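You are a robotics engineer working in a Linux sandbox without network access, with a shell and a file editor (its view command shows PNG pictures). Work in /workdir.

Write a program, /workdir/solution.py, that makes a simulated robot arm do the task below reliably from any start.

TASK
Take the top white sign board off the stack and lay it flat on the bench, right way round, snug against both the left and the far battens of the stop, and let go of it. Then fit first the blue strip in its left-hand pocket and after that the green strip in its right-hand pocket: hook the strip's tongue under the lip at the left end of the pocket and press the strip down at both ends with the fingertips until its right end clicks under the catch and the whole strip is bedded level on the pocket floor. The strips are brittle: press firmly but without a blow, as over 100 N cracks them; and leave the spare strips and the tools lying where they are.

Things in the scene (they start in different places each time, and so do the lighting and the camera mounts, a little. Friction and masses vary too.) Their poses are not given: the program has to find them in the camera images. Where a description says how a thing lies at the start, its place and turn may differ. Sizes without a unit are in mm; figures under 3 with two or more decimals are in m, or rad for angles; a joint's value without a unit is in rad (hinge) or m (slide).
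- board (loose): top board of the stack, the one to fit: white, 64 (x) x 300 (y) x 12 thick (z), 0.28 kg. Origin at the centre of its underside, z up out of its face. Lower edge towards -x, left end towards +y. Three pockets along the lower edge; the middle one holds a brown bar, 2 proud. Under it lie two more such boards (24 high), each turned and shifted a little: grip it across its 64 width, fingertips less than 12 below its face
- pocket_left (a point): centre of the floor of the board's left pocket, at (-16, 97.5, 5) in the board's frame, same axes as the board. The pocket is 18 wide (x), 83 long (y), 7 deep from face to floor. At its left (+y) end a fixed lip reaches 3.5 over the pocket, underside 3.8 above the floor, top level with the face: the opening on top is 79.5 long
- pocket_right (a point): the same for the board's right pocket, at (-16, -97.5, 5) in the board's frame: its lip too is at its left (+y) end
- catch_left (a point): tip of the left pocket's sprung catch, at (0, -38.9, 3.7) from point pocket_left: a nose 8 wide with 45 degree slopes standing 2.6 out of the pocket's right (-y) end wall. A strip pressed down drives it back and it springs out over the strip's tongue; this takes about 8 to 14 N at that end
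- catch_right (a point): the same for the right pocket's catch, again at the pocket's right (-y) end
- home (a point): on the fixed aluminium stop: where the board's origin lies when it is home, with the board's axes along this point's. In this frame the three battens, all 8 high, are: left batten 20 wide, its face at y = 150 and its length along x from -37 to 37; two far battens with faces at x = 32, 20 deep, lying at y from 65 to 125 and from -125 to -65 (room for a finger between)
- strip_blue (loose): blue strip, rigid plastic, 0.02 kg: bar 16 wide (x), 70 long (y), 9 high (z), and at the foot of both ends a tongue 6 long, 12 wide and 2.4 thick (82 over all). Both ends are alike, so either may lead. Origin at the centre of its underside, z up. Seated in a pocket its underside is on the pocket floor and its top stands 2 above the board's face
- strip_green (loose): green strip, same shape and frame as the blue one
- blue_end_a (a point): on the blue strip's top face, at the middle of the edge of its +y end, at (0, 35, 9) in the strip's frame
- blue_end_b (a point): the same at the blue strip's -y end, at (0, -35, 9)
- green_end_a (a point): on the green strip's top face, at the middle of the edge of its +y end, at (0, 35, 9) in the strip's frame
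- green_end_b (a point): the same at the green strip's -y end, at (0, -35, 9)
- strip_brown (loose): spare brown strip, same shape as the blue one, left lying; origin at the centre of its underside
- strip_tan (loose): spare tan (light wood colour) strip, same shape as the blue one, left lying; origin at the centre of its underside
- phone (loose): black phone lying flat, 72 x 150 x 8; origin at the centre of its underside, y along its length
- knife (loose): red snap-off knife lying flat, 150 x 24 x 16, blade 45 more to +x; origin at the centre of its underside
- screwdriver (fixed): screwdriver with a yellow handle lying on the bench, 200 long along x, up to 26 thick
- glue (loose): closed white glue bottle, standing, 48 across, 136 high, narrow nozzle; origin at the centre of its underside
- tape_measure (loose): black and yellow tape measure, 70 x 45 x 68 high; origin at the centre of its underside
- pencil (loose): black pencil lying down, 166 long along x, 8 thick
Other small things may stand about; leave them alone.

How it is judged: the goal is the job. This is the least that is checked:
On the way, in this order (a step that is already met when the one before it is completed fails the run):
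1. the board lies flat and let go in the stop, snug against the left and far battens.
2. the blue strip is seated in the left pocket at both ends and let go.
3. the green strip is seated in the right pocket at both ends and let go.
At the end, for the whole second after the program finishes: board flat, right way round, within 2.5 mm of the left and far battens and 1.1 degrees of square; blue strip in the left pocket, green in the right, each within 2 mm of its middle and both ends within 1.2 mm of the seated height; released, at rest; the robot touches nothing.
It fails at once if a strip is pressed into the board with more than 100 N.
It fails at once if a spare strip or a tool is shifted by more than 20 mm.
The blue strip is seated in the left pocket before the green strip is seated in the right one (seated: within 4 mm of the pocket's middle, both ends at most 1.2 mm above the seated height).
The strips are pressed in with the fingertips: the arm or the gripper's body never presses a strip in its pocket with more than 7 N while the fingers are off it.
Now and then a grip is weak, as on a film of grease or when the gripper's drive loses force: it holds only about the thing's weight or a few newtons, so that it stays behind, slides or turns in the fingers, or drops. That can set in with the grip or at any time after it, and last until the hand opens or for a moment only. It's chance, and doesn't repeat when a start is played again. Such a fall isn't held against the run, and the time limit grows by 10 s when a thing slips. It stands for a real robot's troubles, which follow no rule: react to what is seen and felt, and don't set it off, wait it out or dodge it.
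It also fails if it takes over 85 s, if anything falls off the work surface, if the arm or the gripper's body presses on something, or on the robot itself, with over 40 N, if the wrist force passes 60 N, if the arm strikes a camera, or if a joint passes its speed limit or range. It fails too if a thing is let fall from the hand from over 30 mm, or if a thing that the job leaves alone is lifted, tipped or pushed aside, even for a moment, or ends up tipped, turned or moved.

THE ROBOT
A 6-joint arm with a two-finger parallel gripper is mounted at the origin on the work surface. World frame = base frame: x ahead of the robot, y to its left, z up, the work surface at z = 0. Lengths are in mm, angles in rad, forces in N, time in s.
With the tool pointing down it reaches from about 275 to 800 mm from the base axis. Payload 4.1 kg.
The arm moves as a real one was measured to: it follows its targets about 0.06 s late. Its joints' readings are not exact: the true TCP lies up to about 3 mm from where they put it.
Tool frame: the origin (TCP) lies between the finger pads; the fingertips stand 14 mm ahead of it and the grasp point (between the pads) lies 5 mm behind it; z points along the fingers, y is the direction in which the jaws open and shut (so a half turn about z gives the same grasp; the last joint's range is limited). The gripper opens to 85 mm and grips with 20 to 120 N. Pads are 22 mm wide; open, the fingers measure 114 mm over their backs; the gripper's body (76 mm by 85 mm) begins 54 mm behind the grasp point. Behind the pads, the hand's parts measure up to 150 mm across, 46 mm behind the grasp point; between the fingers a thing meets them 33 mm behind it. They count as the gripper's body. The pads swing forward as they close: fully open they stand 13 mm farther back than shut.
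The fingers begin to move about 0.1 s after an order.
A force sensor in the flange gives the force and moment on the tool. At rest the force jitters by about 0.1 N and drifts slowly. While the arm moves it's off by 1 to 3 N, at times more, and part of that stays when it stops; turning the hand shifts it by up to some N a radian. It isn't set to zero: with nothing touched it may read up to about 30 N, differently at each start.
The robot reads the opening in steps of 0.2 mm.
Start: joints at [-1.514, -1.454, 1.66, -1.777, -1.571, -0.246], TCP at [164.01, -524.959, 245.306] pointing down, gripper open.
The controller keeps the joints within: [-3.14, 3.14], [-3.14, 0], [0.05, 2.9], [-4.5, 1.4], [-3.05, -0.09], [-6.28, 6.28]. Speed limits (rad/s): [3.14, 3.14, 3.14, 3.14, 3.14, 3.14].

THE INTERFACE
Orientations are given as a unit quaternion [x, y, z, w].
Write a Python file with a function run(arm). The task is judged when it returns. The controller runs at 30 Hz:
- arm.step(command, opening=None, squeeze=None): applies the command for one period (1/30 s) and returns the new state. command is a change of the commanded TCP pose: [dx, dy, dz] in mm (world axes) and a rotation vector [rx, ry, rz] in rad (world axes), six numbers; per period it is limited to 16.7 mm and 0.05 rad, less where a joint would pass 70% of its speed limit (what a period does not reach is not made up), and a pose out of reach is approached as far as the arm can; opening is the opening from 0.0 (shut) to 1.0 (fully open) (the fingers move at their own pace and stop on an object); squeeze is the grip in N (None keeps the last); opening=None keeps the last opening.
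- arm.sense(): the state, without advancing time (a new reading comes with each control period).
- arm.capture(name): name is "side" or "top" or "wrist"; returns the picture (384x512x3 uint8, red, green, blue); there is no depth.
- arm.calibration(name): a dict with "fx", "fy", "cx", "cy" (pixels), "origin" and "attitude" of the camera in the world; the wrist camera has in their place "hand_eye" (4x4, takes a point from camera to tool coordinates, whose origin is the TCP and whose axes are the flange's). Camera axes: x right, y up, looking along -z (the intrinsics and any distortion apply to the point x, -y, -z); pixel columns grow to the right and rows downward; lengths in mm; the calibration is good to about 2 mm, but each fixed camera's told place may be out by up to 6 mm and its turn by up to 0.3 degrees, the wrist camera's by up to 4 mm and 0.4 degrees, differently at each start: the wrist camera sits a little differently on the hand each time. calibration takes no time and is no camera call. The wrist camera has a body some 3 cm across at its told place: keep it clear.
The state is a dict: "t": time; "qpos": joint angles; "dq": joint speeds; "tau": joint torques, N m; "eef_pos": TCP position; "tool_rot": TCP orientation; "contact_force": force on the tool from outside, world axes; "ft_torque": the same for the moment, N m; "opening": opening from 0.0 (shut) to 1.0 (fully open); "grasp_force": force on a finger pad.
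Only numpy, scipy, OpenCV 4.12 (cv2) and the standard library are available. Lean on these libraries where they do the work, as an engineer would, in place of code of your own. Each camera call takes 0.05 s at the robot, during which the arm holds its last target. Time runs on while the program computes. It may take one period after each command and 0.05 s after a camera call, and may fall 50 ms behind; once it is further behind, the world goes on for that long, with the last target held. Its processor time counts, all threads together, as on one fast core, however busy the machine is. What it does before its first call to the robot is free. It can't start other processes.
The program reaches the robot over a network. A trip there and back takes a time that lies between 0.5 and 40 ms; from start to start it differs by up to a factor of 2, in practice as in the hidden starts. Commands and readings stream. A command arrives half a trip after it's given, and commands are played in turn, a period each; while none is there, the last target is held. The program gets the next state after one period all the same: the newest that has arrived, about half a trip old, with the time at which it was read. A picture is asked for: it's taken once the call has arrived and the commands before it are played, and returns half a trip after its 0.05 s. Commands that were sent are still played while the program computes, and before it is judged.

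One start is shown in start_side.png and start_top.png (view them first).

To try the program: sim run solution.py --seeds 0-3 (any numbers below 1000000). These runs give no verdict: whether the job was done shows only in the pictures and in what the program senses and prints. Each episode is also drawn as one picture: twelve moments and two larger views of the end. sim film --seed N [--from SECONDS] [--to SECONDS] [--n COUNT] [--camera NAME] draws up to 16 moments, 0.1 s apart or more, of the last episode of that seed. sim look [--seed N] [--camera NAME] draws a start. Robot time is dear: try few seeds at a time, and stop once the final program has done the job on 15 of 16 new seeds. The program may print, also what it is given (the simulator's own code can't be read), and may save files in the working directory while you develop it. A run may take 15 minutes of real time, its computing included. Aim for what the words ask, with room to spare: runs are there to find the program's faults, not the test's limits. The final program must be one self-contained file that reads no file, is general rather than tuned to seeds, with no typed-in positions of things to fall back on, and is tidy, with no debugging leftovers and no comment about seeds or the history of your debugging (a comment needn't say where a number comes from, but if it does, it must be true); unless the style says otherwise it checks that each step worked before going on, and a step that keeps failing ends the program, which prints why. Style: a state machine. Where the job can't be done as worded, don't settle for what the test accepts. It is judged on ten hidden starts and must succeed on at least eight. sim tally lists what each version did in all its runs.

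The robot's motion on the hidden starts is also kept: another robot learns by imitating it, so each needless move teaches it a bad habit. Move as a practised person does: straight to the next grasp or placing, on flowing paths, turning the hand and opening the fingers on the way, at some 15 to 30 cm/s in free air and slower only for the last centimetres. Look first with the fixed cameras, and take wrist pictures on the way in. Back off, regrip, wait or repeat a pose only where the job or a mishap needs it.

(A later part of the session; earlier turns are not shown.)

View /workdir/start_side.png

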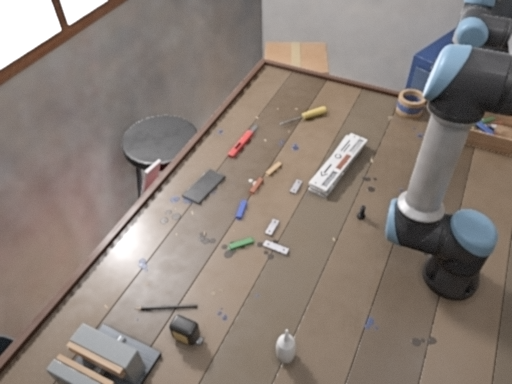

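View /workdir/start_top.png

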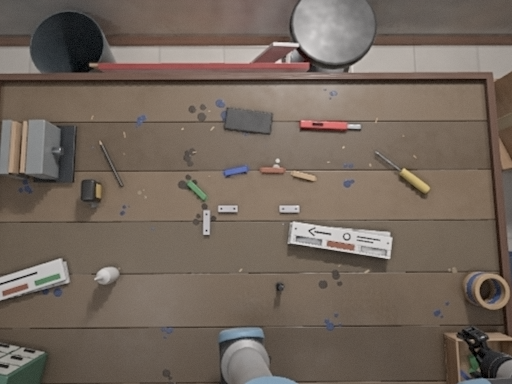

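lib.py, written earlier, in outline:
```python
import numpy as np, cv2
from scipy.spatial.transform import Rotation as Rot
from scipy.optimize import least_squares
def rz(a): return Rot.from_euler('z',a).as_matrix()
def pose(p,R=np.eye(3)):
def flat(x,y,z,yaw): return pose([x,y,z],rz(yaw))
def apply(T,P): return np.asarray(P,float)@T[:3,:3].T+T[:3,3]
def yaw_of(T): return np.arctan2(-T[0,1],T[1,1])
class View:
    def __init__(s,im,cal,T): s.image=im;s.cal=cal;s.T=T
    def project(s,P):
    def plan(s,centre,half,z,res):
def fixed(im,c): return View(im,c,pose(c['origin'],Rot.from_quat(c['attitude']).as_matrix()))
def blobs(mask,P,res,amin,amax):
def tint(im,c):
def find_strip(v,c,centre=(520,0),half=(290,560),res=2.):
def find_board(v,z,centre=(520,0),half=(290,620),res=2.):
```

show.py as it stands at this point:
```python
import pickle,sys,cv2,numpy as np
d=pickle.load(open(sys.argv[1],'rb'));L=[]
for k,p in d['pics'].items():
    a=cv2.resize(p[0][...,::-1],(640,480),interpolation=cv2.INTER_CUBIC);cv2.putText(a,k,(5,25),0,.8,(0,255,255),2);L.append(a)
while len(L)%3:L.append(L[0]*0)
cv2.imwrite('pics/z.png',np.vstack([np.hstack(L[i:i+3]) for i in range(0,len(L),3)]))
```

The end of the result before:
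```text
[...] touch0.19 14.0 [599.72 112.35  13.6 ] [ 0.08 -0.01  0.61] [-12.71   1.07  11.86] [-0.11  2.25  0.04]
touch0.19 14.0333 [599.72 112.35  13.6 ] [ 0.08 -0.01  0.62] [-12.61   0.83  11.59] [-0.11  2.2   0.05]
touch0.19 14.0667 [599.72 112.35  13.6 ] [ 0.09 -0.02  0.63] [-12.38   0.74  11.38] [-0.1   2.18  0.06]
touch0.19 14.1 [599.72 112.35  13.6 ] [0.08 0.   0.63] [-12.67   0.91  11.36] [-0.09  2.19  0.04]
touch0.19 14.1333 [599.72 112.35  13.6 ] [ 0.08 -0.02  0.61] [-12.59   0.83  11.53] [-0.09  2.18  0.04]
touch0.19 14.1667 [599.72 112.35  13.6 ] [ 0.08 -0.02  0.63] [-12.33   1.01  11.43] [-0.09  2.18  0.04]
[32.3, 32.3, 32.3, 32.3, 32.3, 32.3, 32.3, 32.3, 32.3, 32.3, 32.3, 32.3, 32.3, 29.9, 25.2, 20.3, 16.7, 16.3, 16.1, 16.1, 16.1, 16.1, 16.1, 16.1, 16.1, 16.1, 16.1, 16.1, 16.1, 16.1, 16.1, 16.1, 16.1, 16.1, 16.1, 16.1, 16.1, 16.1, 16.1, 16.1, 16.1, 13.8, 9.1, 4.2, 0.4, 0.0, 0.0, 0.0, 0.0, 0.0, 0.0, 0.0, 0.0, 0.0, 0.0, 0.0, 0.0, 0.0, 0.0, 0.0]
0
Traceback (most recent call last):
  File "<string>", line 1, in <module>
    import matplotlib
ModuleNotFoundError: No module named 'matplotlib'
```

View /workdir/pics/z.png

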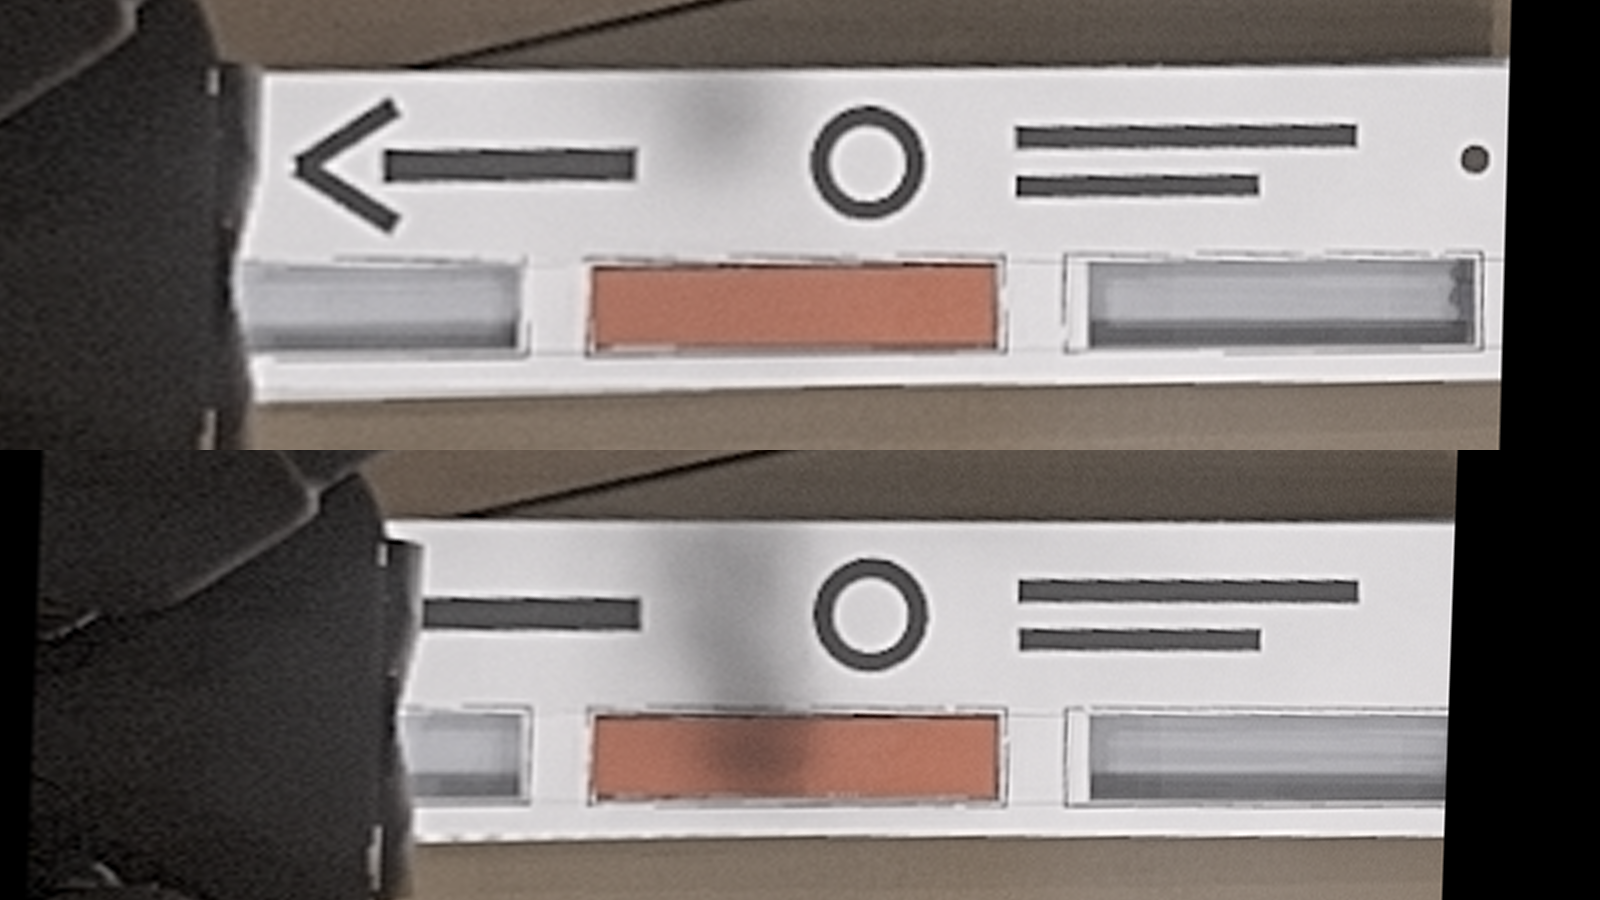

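```bash
cd /workdir; cat > t3.py <<'E'
from lib import *
import pickle,glob,os
L=[]
for f in sorted(glob.glob('data/start*'),key=os.path.getmtime)[:8]:
    im,c=pickle.load(open(f,'rb'))['wrist'];v=View(im,c,c['hand_eye']);row=[]
    for s,x0 in((-1,140),(1,325)):
        a=cv2.resize(im[215:305,x0:x0+70,::-1],None,fx=7,fy=7,interpolation=cv2.INTER_CUBIC)
        a=(255*(a/255.)**.7).astype('u1')
        uv=(v.project(np.array([[11,s*49,1],[11,s*42.5,1],[-11,s*42.5,1],[-11,s*42.5,-36],[11,s*42.5,-36],[11,s*42.5,1]]))-[x0,215]+.5)*7
        cv2.polylines(a,[uv.astype('i4')],False,(0,255,0),1);row.append(a)
    L.append(np.hstack(row))
cv2.imwrite('pics/z.png',np.vstack([np.hstack(L[i:i+2]) for i in (0,2,4)]))
E
python3 t3.py
```

View /workdir/pics/z.png

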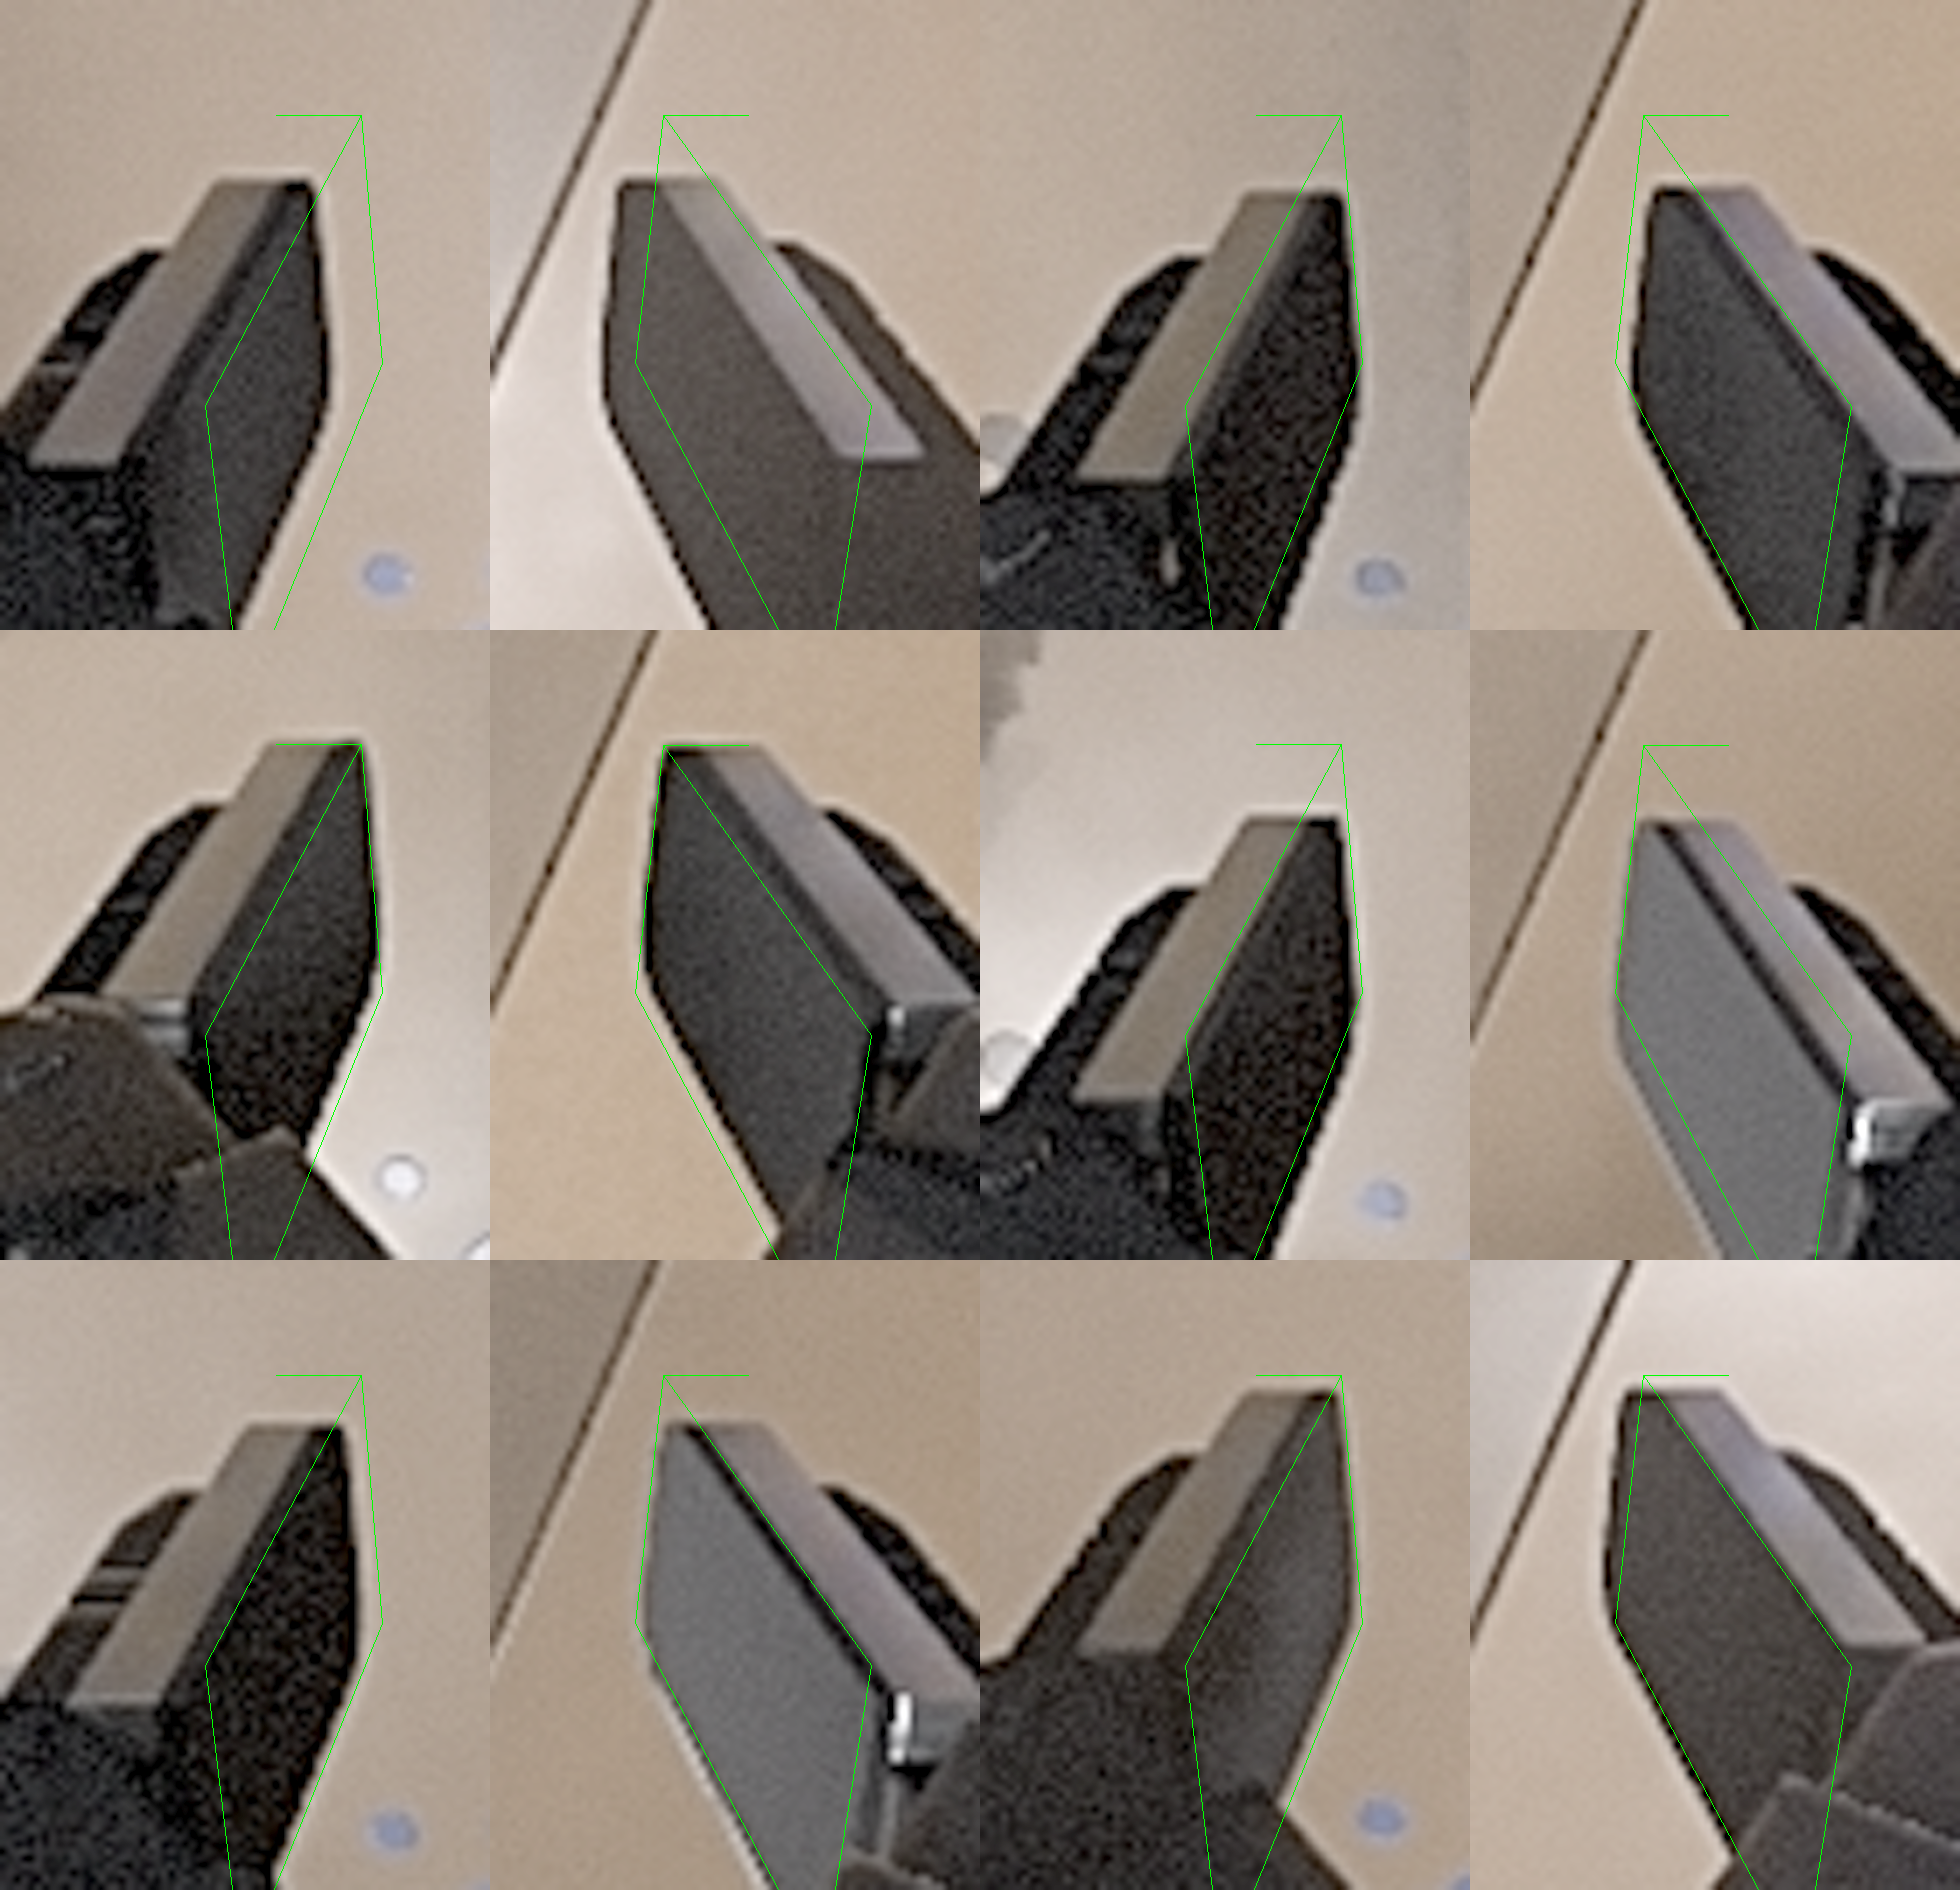

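```bash
cd /workdir; cat >> lib.py <<'E'
def line(a,b,n,step=3.):
    a,b=np.array(a,float),np.array(b,float);k=max(2,int(np.linalg.norm(b-a)/step))
    P=a+(b-a)*((np.arange(k)+.5)/k)[:,None];t=(b-a)/np.linalg.norm(b-a)
    return np.hstack([P,np.tile(t,(k,1)),np.tile(np.array(n,float),(k,1))])
def rect(x,y,hx,hy,z,sign=1,step=3.):
    a,b=hx-1,hy-1
    return np.vstack([e for s in(-1,1) for e in(line((x+s*hx,y-b,z),(x+s*hx,y+b,z),(s*sign,0,0),step),line((x-a,y+s*hy,z),(x+a,y+s*hy,z),(0,s*sign,0),min(step,1.5)))])
def circle(x,y,r,z,sign=1):
    a=np.linspace(0,2*np.pi,int(2*r+6),endpoint=False);n=np.c_[np.cos(a),np.sin(a),0*a]
    return np.hstack([[x,y,z]+r*n,np.cross([0,0,1],n),sign*n])
def nudge(T,x): return T@pose(x[:3],Rot.from_rotvec(x[3:]).as_matrix())
def match(v,ch,E,T,reach,least):
    uv=v.project(apply(T,E[:,:3]));t=v.project(apply(T,E[:,:3]+E[:,3:6]))-uv
    n=np.c_[-t[:,1],t[:,0]];n/=np.linalg.norm(n,axis=1)[:,None]+1e-9
    n*=np.sign(np.sum(n*(v.project(apply(T,E[:,:3]+E[:,6:]))-uv),1))[:,None]
    s=np.arange(-reach-1.5,reach+1.6,.5)
    prof=cv2.remap(ch,(uv[:,None]+n[:,None]*s[:,None]).astype('f4'),None,cv2.INTER_CUBIC,borderMode=cv2.BORDER_REPLICATE)
    g=prof[:,4:]-prof[:,:-4];s=s[2:-2]
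    k=1+np.argmax((g*(1-.4*(s/reach)**2))[:,1:-1],1);i=np.arange(len(k));a,b,c=g[i,k-1],g[i,k],g[i,k+1]
    d=s[k]+.5*np.clip(.5*(a-c)/np.minimum(a-2*b+c,-1e-6),-1,1)
    seen=(uv>3).all(1)&(uv<[508,380]).all(1)
    return uv+n*d[:,None],n,seen&(b>least),seen
def fit(v,ch,E,T0,sig,reaches,least):
    sig=np.array(sig,float);free=sig>0;x=np.zeros(6);
    def at(u):
        x=np.zeros(6);x[free]=u*sig[free];return nudge(T0,x)
    u=np.zeros(free.sum())
    for r in reaches:
        m,n,ok,seen=match(v,ch,E,at(u),r,least)
        res=lambda u:np.r_[np.sum((v.project(apply(at(u),E[ok,:3]))-m[ok])*n[ok],1),.3*u]
        o=least_squares(res,u,loss='cauchy',f_scale=max(.4,r/4),max_nfev=8);u=o.x
    e=o.fun[:ok.sum()]
    return at(u),np.sum(abs(e)<1)/max(seen.sum(),1),np.median(abs(e))
def grey(v): return cv2.GaussianBlur(cv2.cvtColor(v.image,cv2.COLOR_RGB2GRAY).astype('f4'),(0,0),.6)
def pads(h=42.5,z=1):
    return np.vstack([e for s in(-1,1) for e in(line((10,s*h,z),(-10,s*h,z),(0,-s,0),1.),line((11,s*(h+.7),z),(11,s*(h+6),z),(1,0,0),.4),line((-11,s*h,z-2),(-11,s*h,z-18),(0,-s,0),1.5))])
E
cat > t4.py <<'E'
from lib import *
import pickle,glob,os,time
np.set_printoptions(precision=2,suppress=True,linewidth=170)
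L=[]
for f in sorted(glob.glob('data/start*'),key=os.path.getmtime):
    im,c=pickle.load(open(f,'rb'))['wrist'];v=View(im,c,c['hand_eye']);t=time.time()
    T,q,e=fit(v,np.log(grey(v)+30)*100,pads(),np.eye(4),[4,4,4,0,0,0],(14,6,3,2),12);print(T[:3,3],q,e,time.time()-t);L.append(T[:3,3])
print(np.mean(L,0),np.std(L,0))
E
python3 t4.py
cat > e2.py <<'E'
def run(arm):
    top=(arm.capture('top'),arm.calibration('top'));v=fixed(*top);r=Robot(arm);r.snap('start')
    B=find_board(v,38)[0][1]
    try:
        yb=yaw_of(B)
        for i,(dy,z,a,t) in enumerate([(-60,110,0,0),(0,120,0,0),(0,70,0,0),(70,100,0,0),(0,110,-1.2,0),(0,110,1.2,0),(0,110,2.6,0),(-30,100,0,.3),(30,100,0,-.3)]):
            r.move([*apply(B,[0,dy,0])[:2],z,yb+a,t]);r.wait(.25);r.snap('b%d'%i)
        r.op=.38;r.move(r.q+[0,0,0,0,.3],[*apply(B,[12,10,0])[:2],56,yb,0]);r.wait(.3)
        r.touch([0,0,-1],12,4,2.5);print(r.s['eef_pos']);r.wait(.2);print(r.s['eef_pos'],r.s['contact_force'])
    finally: pickle.dump(dict(top=top,cal=r.cal,pics=r.pics,log=r.log),open('data/e2.pkl','wb'))
E
sed -i 's/r.op=.38/r.op=0/' e2.py
cat lib.py mot.py e2.py > probe1.py; sim run probe1.py --seeds 2; python3 show.py data/e2.pkl
```

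View /workdir/pics/z.png

```text
[-4.4  -3.59 -1.99] 0.7441860465116279 0.25878311174815993 0.029842138290405273
[-4.92  0.23 -2.62] 0.7209302325581395 0.35320397100457923 0.020539283752441406
[-0.08  0.08  0.3 ] 0.7325581395348837 0.28666653794076047 0.019747257232666016
[-5.74 -0.43 -0.98] 0.7325581395348837 0.30308670598825194 0.02424788475036621
[-2.47 -0.87 -3.22] 0.7325581395348837 0.26906958264881775 0.025452613830566406
[-2.2  -0.86  1.8 ] 0.7441860465116279 0.2250154201704188 0.0217287540435791
[-2.87 -2.06 -2.43] 0.7325581395348837 0.22707645427781403 0.023695707321166992
[-2.96  0.4  -4.26] 0.7325581395348837 0.2278644061695067 0.022622346878051758
[-3.63 -2.06 -2.18] 0.686046511627907 0.3653774012619254 0.023851633071899414
[-2.95  0.68 -2.22] 0.7441860465116279 0.19509943352198897 0.021141767501831055
[-1.66 -1.36 -3.49] 0.686046511627907 0.22414114425229453 0.02222466468811035
[-5.14 -3.37  0.32] 0.7325581395348837 0.277412674047295 0.02199554443359375
[-5.97  0.32 -0.46] 0.7325581395348837 0.27347501909807936 0.020980358123779297
[-2.94  1.01 -2.84] 0.6511627906976745 0.2271317170131836 0.022572994232177734
[-4.51 -0.03 -1.83] 0.7325581395348837 0.23596464567801706 0.024028301239013672
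[-2.19 -4.47 -3.63] 0.7325581395348837 0.1697887911496174 0.028100252151489258
[-3.41 -1.02 -1.86] [1.55 1.61 1.6 ]
seed 2: ran (19.44 s)
  peaks (forces smoothed over 0.04 s; joint_speed as a share of its limit): {'wrist_N': 5.38, 'joint_speed': 0.38}
  printed:
    [ 411.90996806 -229.10417789   49.69004544]
    [ 411.99095024 -229.17251645   49.66114922] [-2.18395135 -1.39432399 -1.06650828]
seed 2 drawn, picture: /workdir/pics/film_18_2.png
1 run
```

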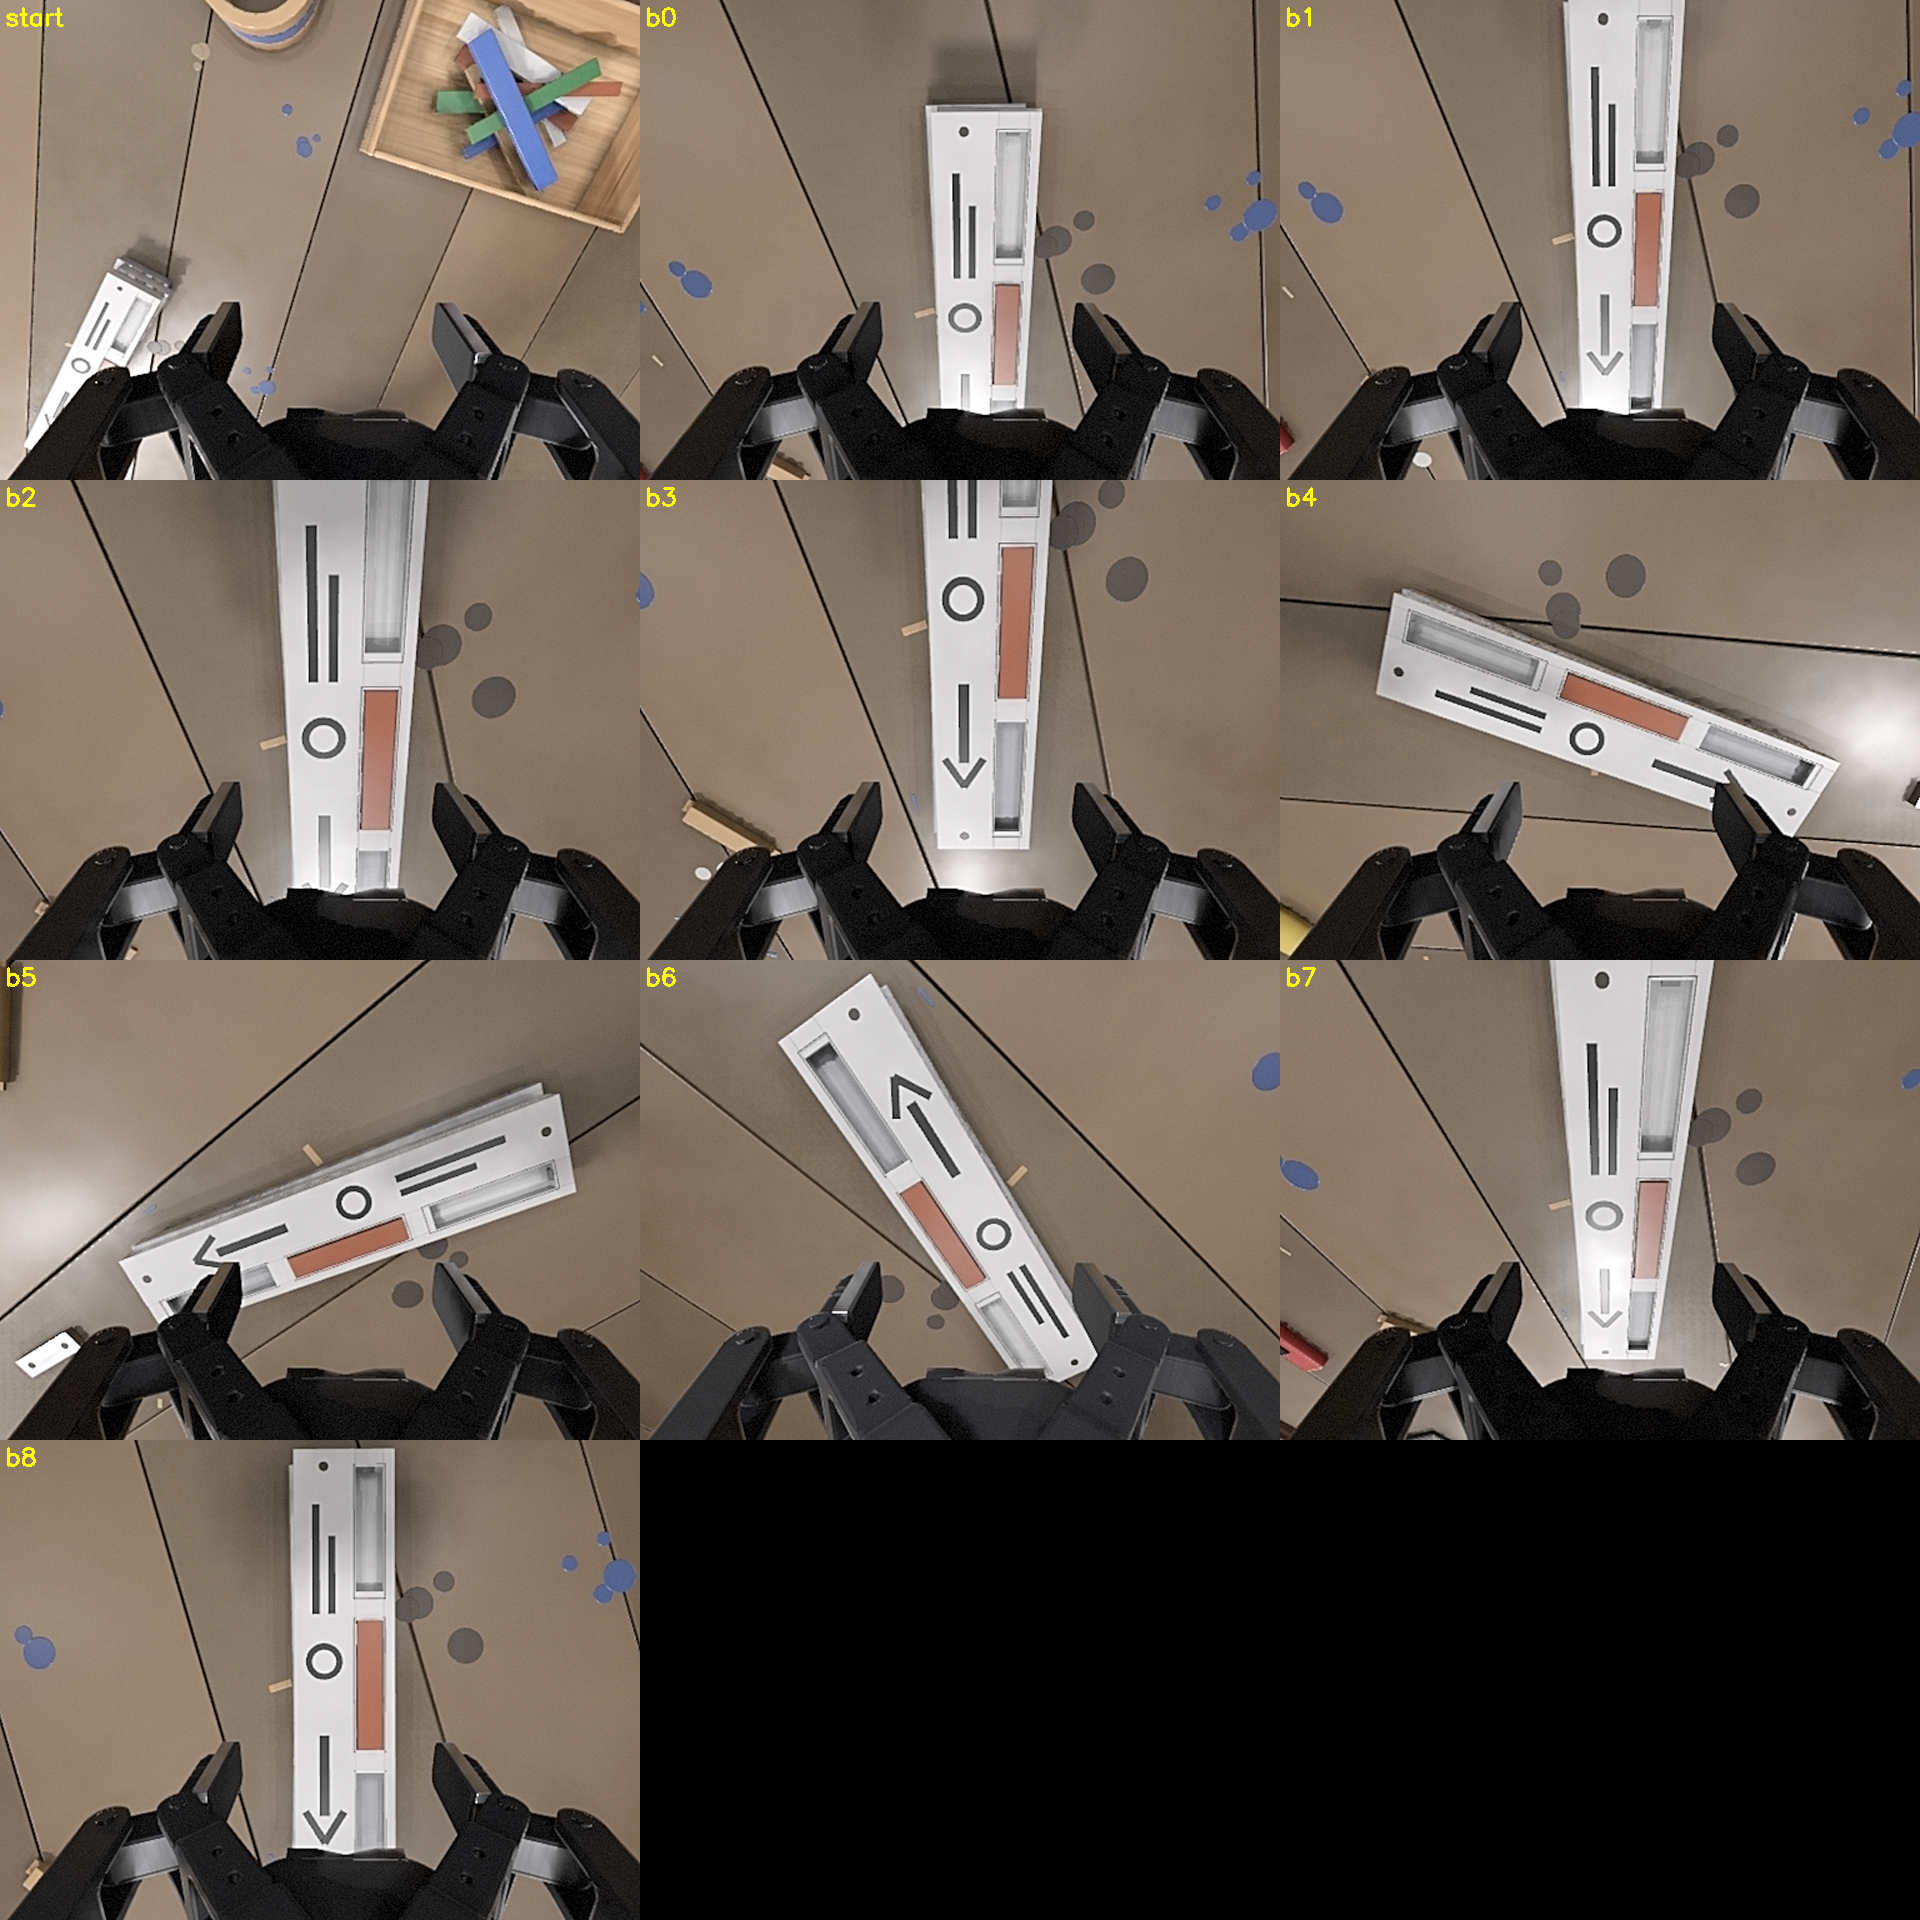

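```bash
cd /workdir; cat > t5.py <<'E'
from lib import *
import pickle,sys
np.set_printoptions(precision=2,suppress=True,linewidth=170)
d=pickle.load(open('data/e2.pkl','rb'));cal=d['cal']
def tool(k): b=d['pics'][k][2];return pose(b['eef_pos'],Rot.from_quat(b['tool_rot']).as_matrix())
g0=np.array([12,-14,11.5,7.5, 12,58.5,3,25.5, 17,-79,2,35, 7,-69,2,25, 12,138,-138,3, -16,0,8,40.])
def model(g,N=None):
    def r(x,y,hx,hy,z,i):
        E=rect(*g0[i:i+4],z,1);E[:,0]=x+(E[:,0]-g0[i])*hx/g0[i+2];E[:,1]=y+(E[:,1]-g0[i+1])*hy/g0[i+3];return E
    def c(x,y,r,r0,s): E=circle(0,0,r0,12,s);E[:,:2]=E[:,:2]*r/r0+[x,y];return E
    return np.vstack([c(*g[:3],11.5,1),c(*g[:2],g[3],7.5,-1),r(*g[4:8],12,4),r(*g[8:12],12,8),r(*g[12:16],12,12),c(g[16],g[17],g[19],3,1),c(g[16],g[18],g[19],3,1),r(*g[20:24],14,20)])
B=find_board(fixed(*d['top']),38)[0][1];ks=[k for k in d['pics'] if k!='start'];Ts={}
for k in ks:
    v=View(d['pics'][k][0],cal,tool(k)@cal['hand_eye']);T=find_board(v,38,B[:2,3],(100,100),1.)[0][1]@pose([0,0,-14])
    T,q,e=fit(v,grey(v),model(g0),T,[3,3,3,.02,.02,.03],(5,3,2),15);Ts[k]=T;print(k,T[:3,3],np.degrees(Rot.from_matrix(T[:3,:3]).as_euler('xyz')),q,e)
class V(View):
    k1=0
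    def project(s,P):
        q=(P-s.T[:3,3])@s.T[:3,:3];c=s.cal;x=q[:,0]/-q[:,2];y=q[:,1]/q[:,2];f=1+s.k1*(x*x+y*y)
        return np.c_[c['cx']+c['fx']*x*f,c['cy']+c['fy']*y*f]
for intr in (0,1):
  def un(x,k):
    c=dict(cal);c['fx']=c['fy']=cal['fx']*(1+intr*x[12]);c['cx']+=intr*x[13];c['cy']+=intr*x[14]
    v=V(d['pics'][k][0],c,tool(k)@nudge(np.eye(4),x[:6])@cal['hand_eye']);v.k1=intr*x[15];return v,nudge(Ts['b1'],x[6:12]),model(g0+x[16:])
  x=np.zeros(16+len(g0))
  for it in range(3):
    M={}
    for k in ks:
        if it==0: v=View(d['pics'][k][0],cal,tool(k)@cal['hand_eye']);T=Ts[k];E=model(g0)
        else: v,T,E=un(x,k)
        M[k]=match(v,grey(v),E,T,3 if it<2 else 2,15)
    def res(x):
        o=[]
        for k in ks:
            v,T,E=un(x,k);m,n,ok,_=M[k];o.append(np.sum((v.project(apply(T,E[ok,:3]))-m[ok])*n[ok],1))
        return np.r_[np.concatenate(o),x[36:38]*100,(x[16+8]-x[16+12])*0,x[16+4]*0,(x[16+16]-x[16])*20,x*.01]
    o=least_squares(res,x,loss='soft_l1',f_scale=.3,x_scale='jac');x=o.x
  print('cam',x[:3],np.degrees(x[3:6]),'intr',x[12]*100,x[13:15],x[15],'med',np.median(abs(o.fun)));T=nudge(Ts['b1'],x[6:12]);print(T[:3,3],np.degrees(Rot.from_matrix(T[:3,:3]).as_euler('xyz')));print(g0+x[16:])
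  v,_,_=un(x,'b0');v.T=nudge(np.eye(4),x[:6])@cal['hand_eye']
  for k in ('start','b0','b4','b6'):
    v.image=d['pics'][k][0];print('pads',fit(v,np.log(grey(v)+30)*100,pads(),np.eye(4),[4,4,4,0,0,0],(14,6,3,2),12)[0][:3,3])
L=[]
for k in('b0','b3','b4','b6'):
    v,T,E=un(x,k);X,Y=np.meshgrid(np.arange(40,-40,-1/6),np.arange(160,-160,-1/6),indexing='ij')
    uv=v.project(apply(T,np.stack([X,Y,X*0+12],-1).reshape(-1,3))).astype('f4').reshape(*X.shape,2);a=cv2.remap(v.image,uv,None,cv2.INTER_CUBIC)[...,::-1].copy()
    for x0,y0,hx,hy in[(0,0,32,150),(-16,97.5,9,41.5),(-16,-97.5,9,41.5)]: cv2.rectangle(a,(int((160-y0-hy)*6),int((40-x0-hx)*6)),(int((160-y0+hy)*6),int((40-x0+hx)*6)),(0,0,255),1)
    L.append(a)
cv2.imwrite('pics/z.png',np.vstack(L))
E
python3 t5.py
```

View /workdir/pics/z.png

```text
b0 [ 385.78 -242.79   47.35] [  3.83  20.02 -14.2 ] 0.5873015873015873 0.5301621840812943
b1 [ 391.66 -231.68   24.62] [  0.9    3.19 -15.21] 0.8636363636363636 0.28231803559133356
b2 [ 391.75 -233.69   27.6 ] [ -1.19   2.06 -15.33] 0.8531746031746031 0.37110599908522335
b3 [ 392.05 -231.72   28.36] [ -0.93   5.29 -15.38] 0.945 0.25911952817415795
b4 [ 396.35 -235.79   22.85] [  0.7   -4.75 -15.23] 0.8522727272727273 0.19760517380711232
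b5 [ 387.8  -233.34   24.04] [  0.34   1.08 -15.5 ] 0.9090909090909091 0.26954906254452615
b6 [ 388.17 -238.33   25.16] [  0.4   1.5 -15.4] 0.9015151515151515 0.21180012416706875
Traceback (most recent call last):
  File "/workdir/t5.py", line 14, in <module>
    v=View(d['pics'][k][0],cal,tool(k)@cal['hand_eye']);T=find_board(v,38,B[:2,3],(100,100),1.)[0][1]@pose([0,0,-14])
                                                          ~~~~~~~~~~~~~~~~~~~~~~~~~~~~~~~~~~~~~^^^
IndexError: list index out of range
```

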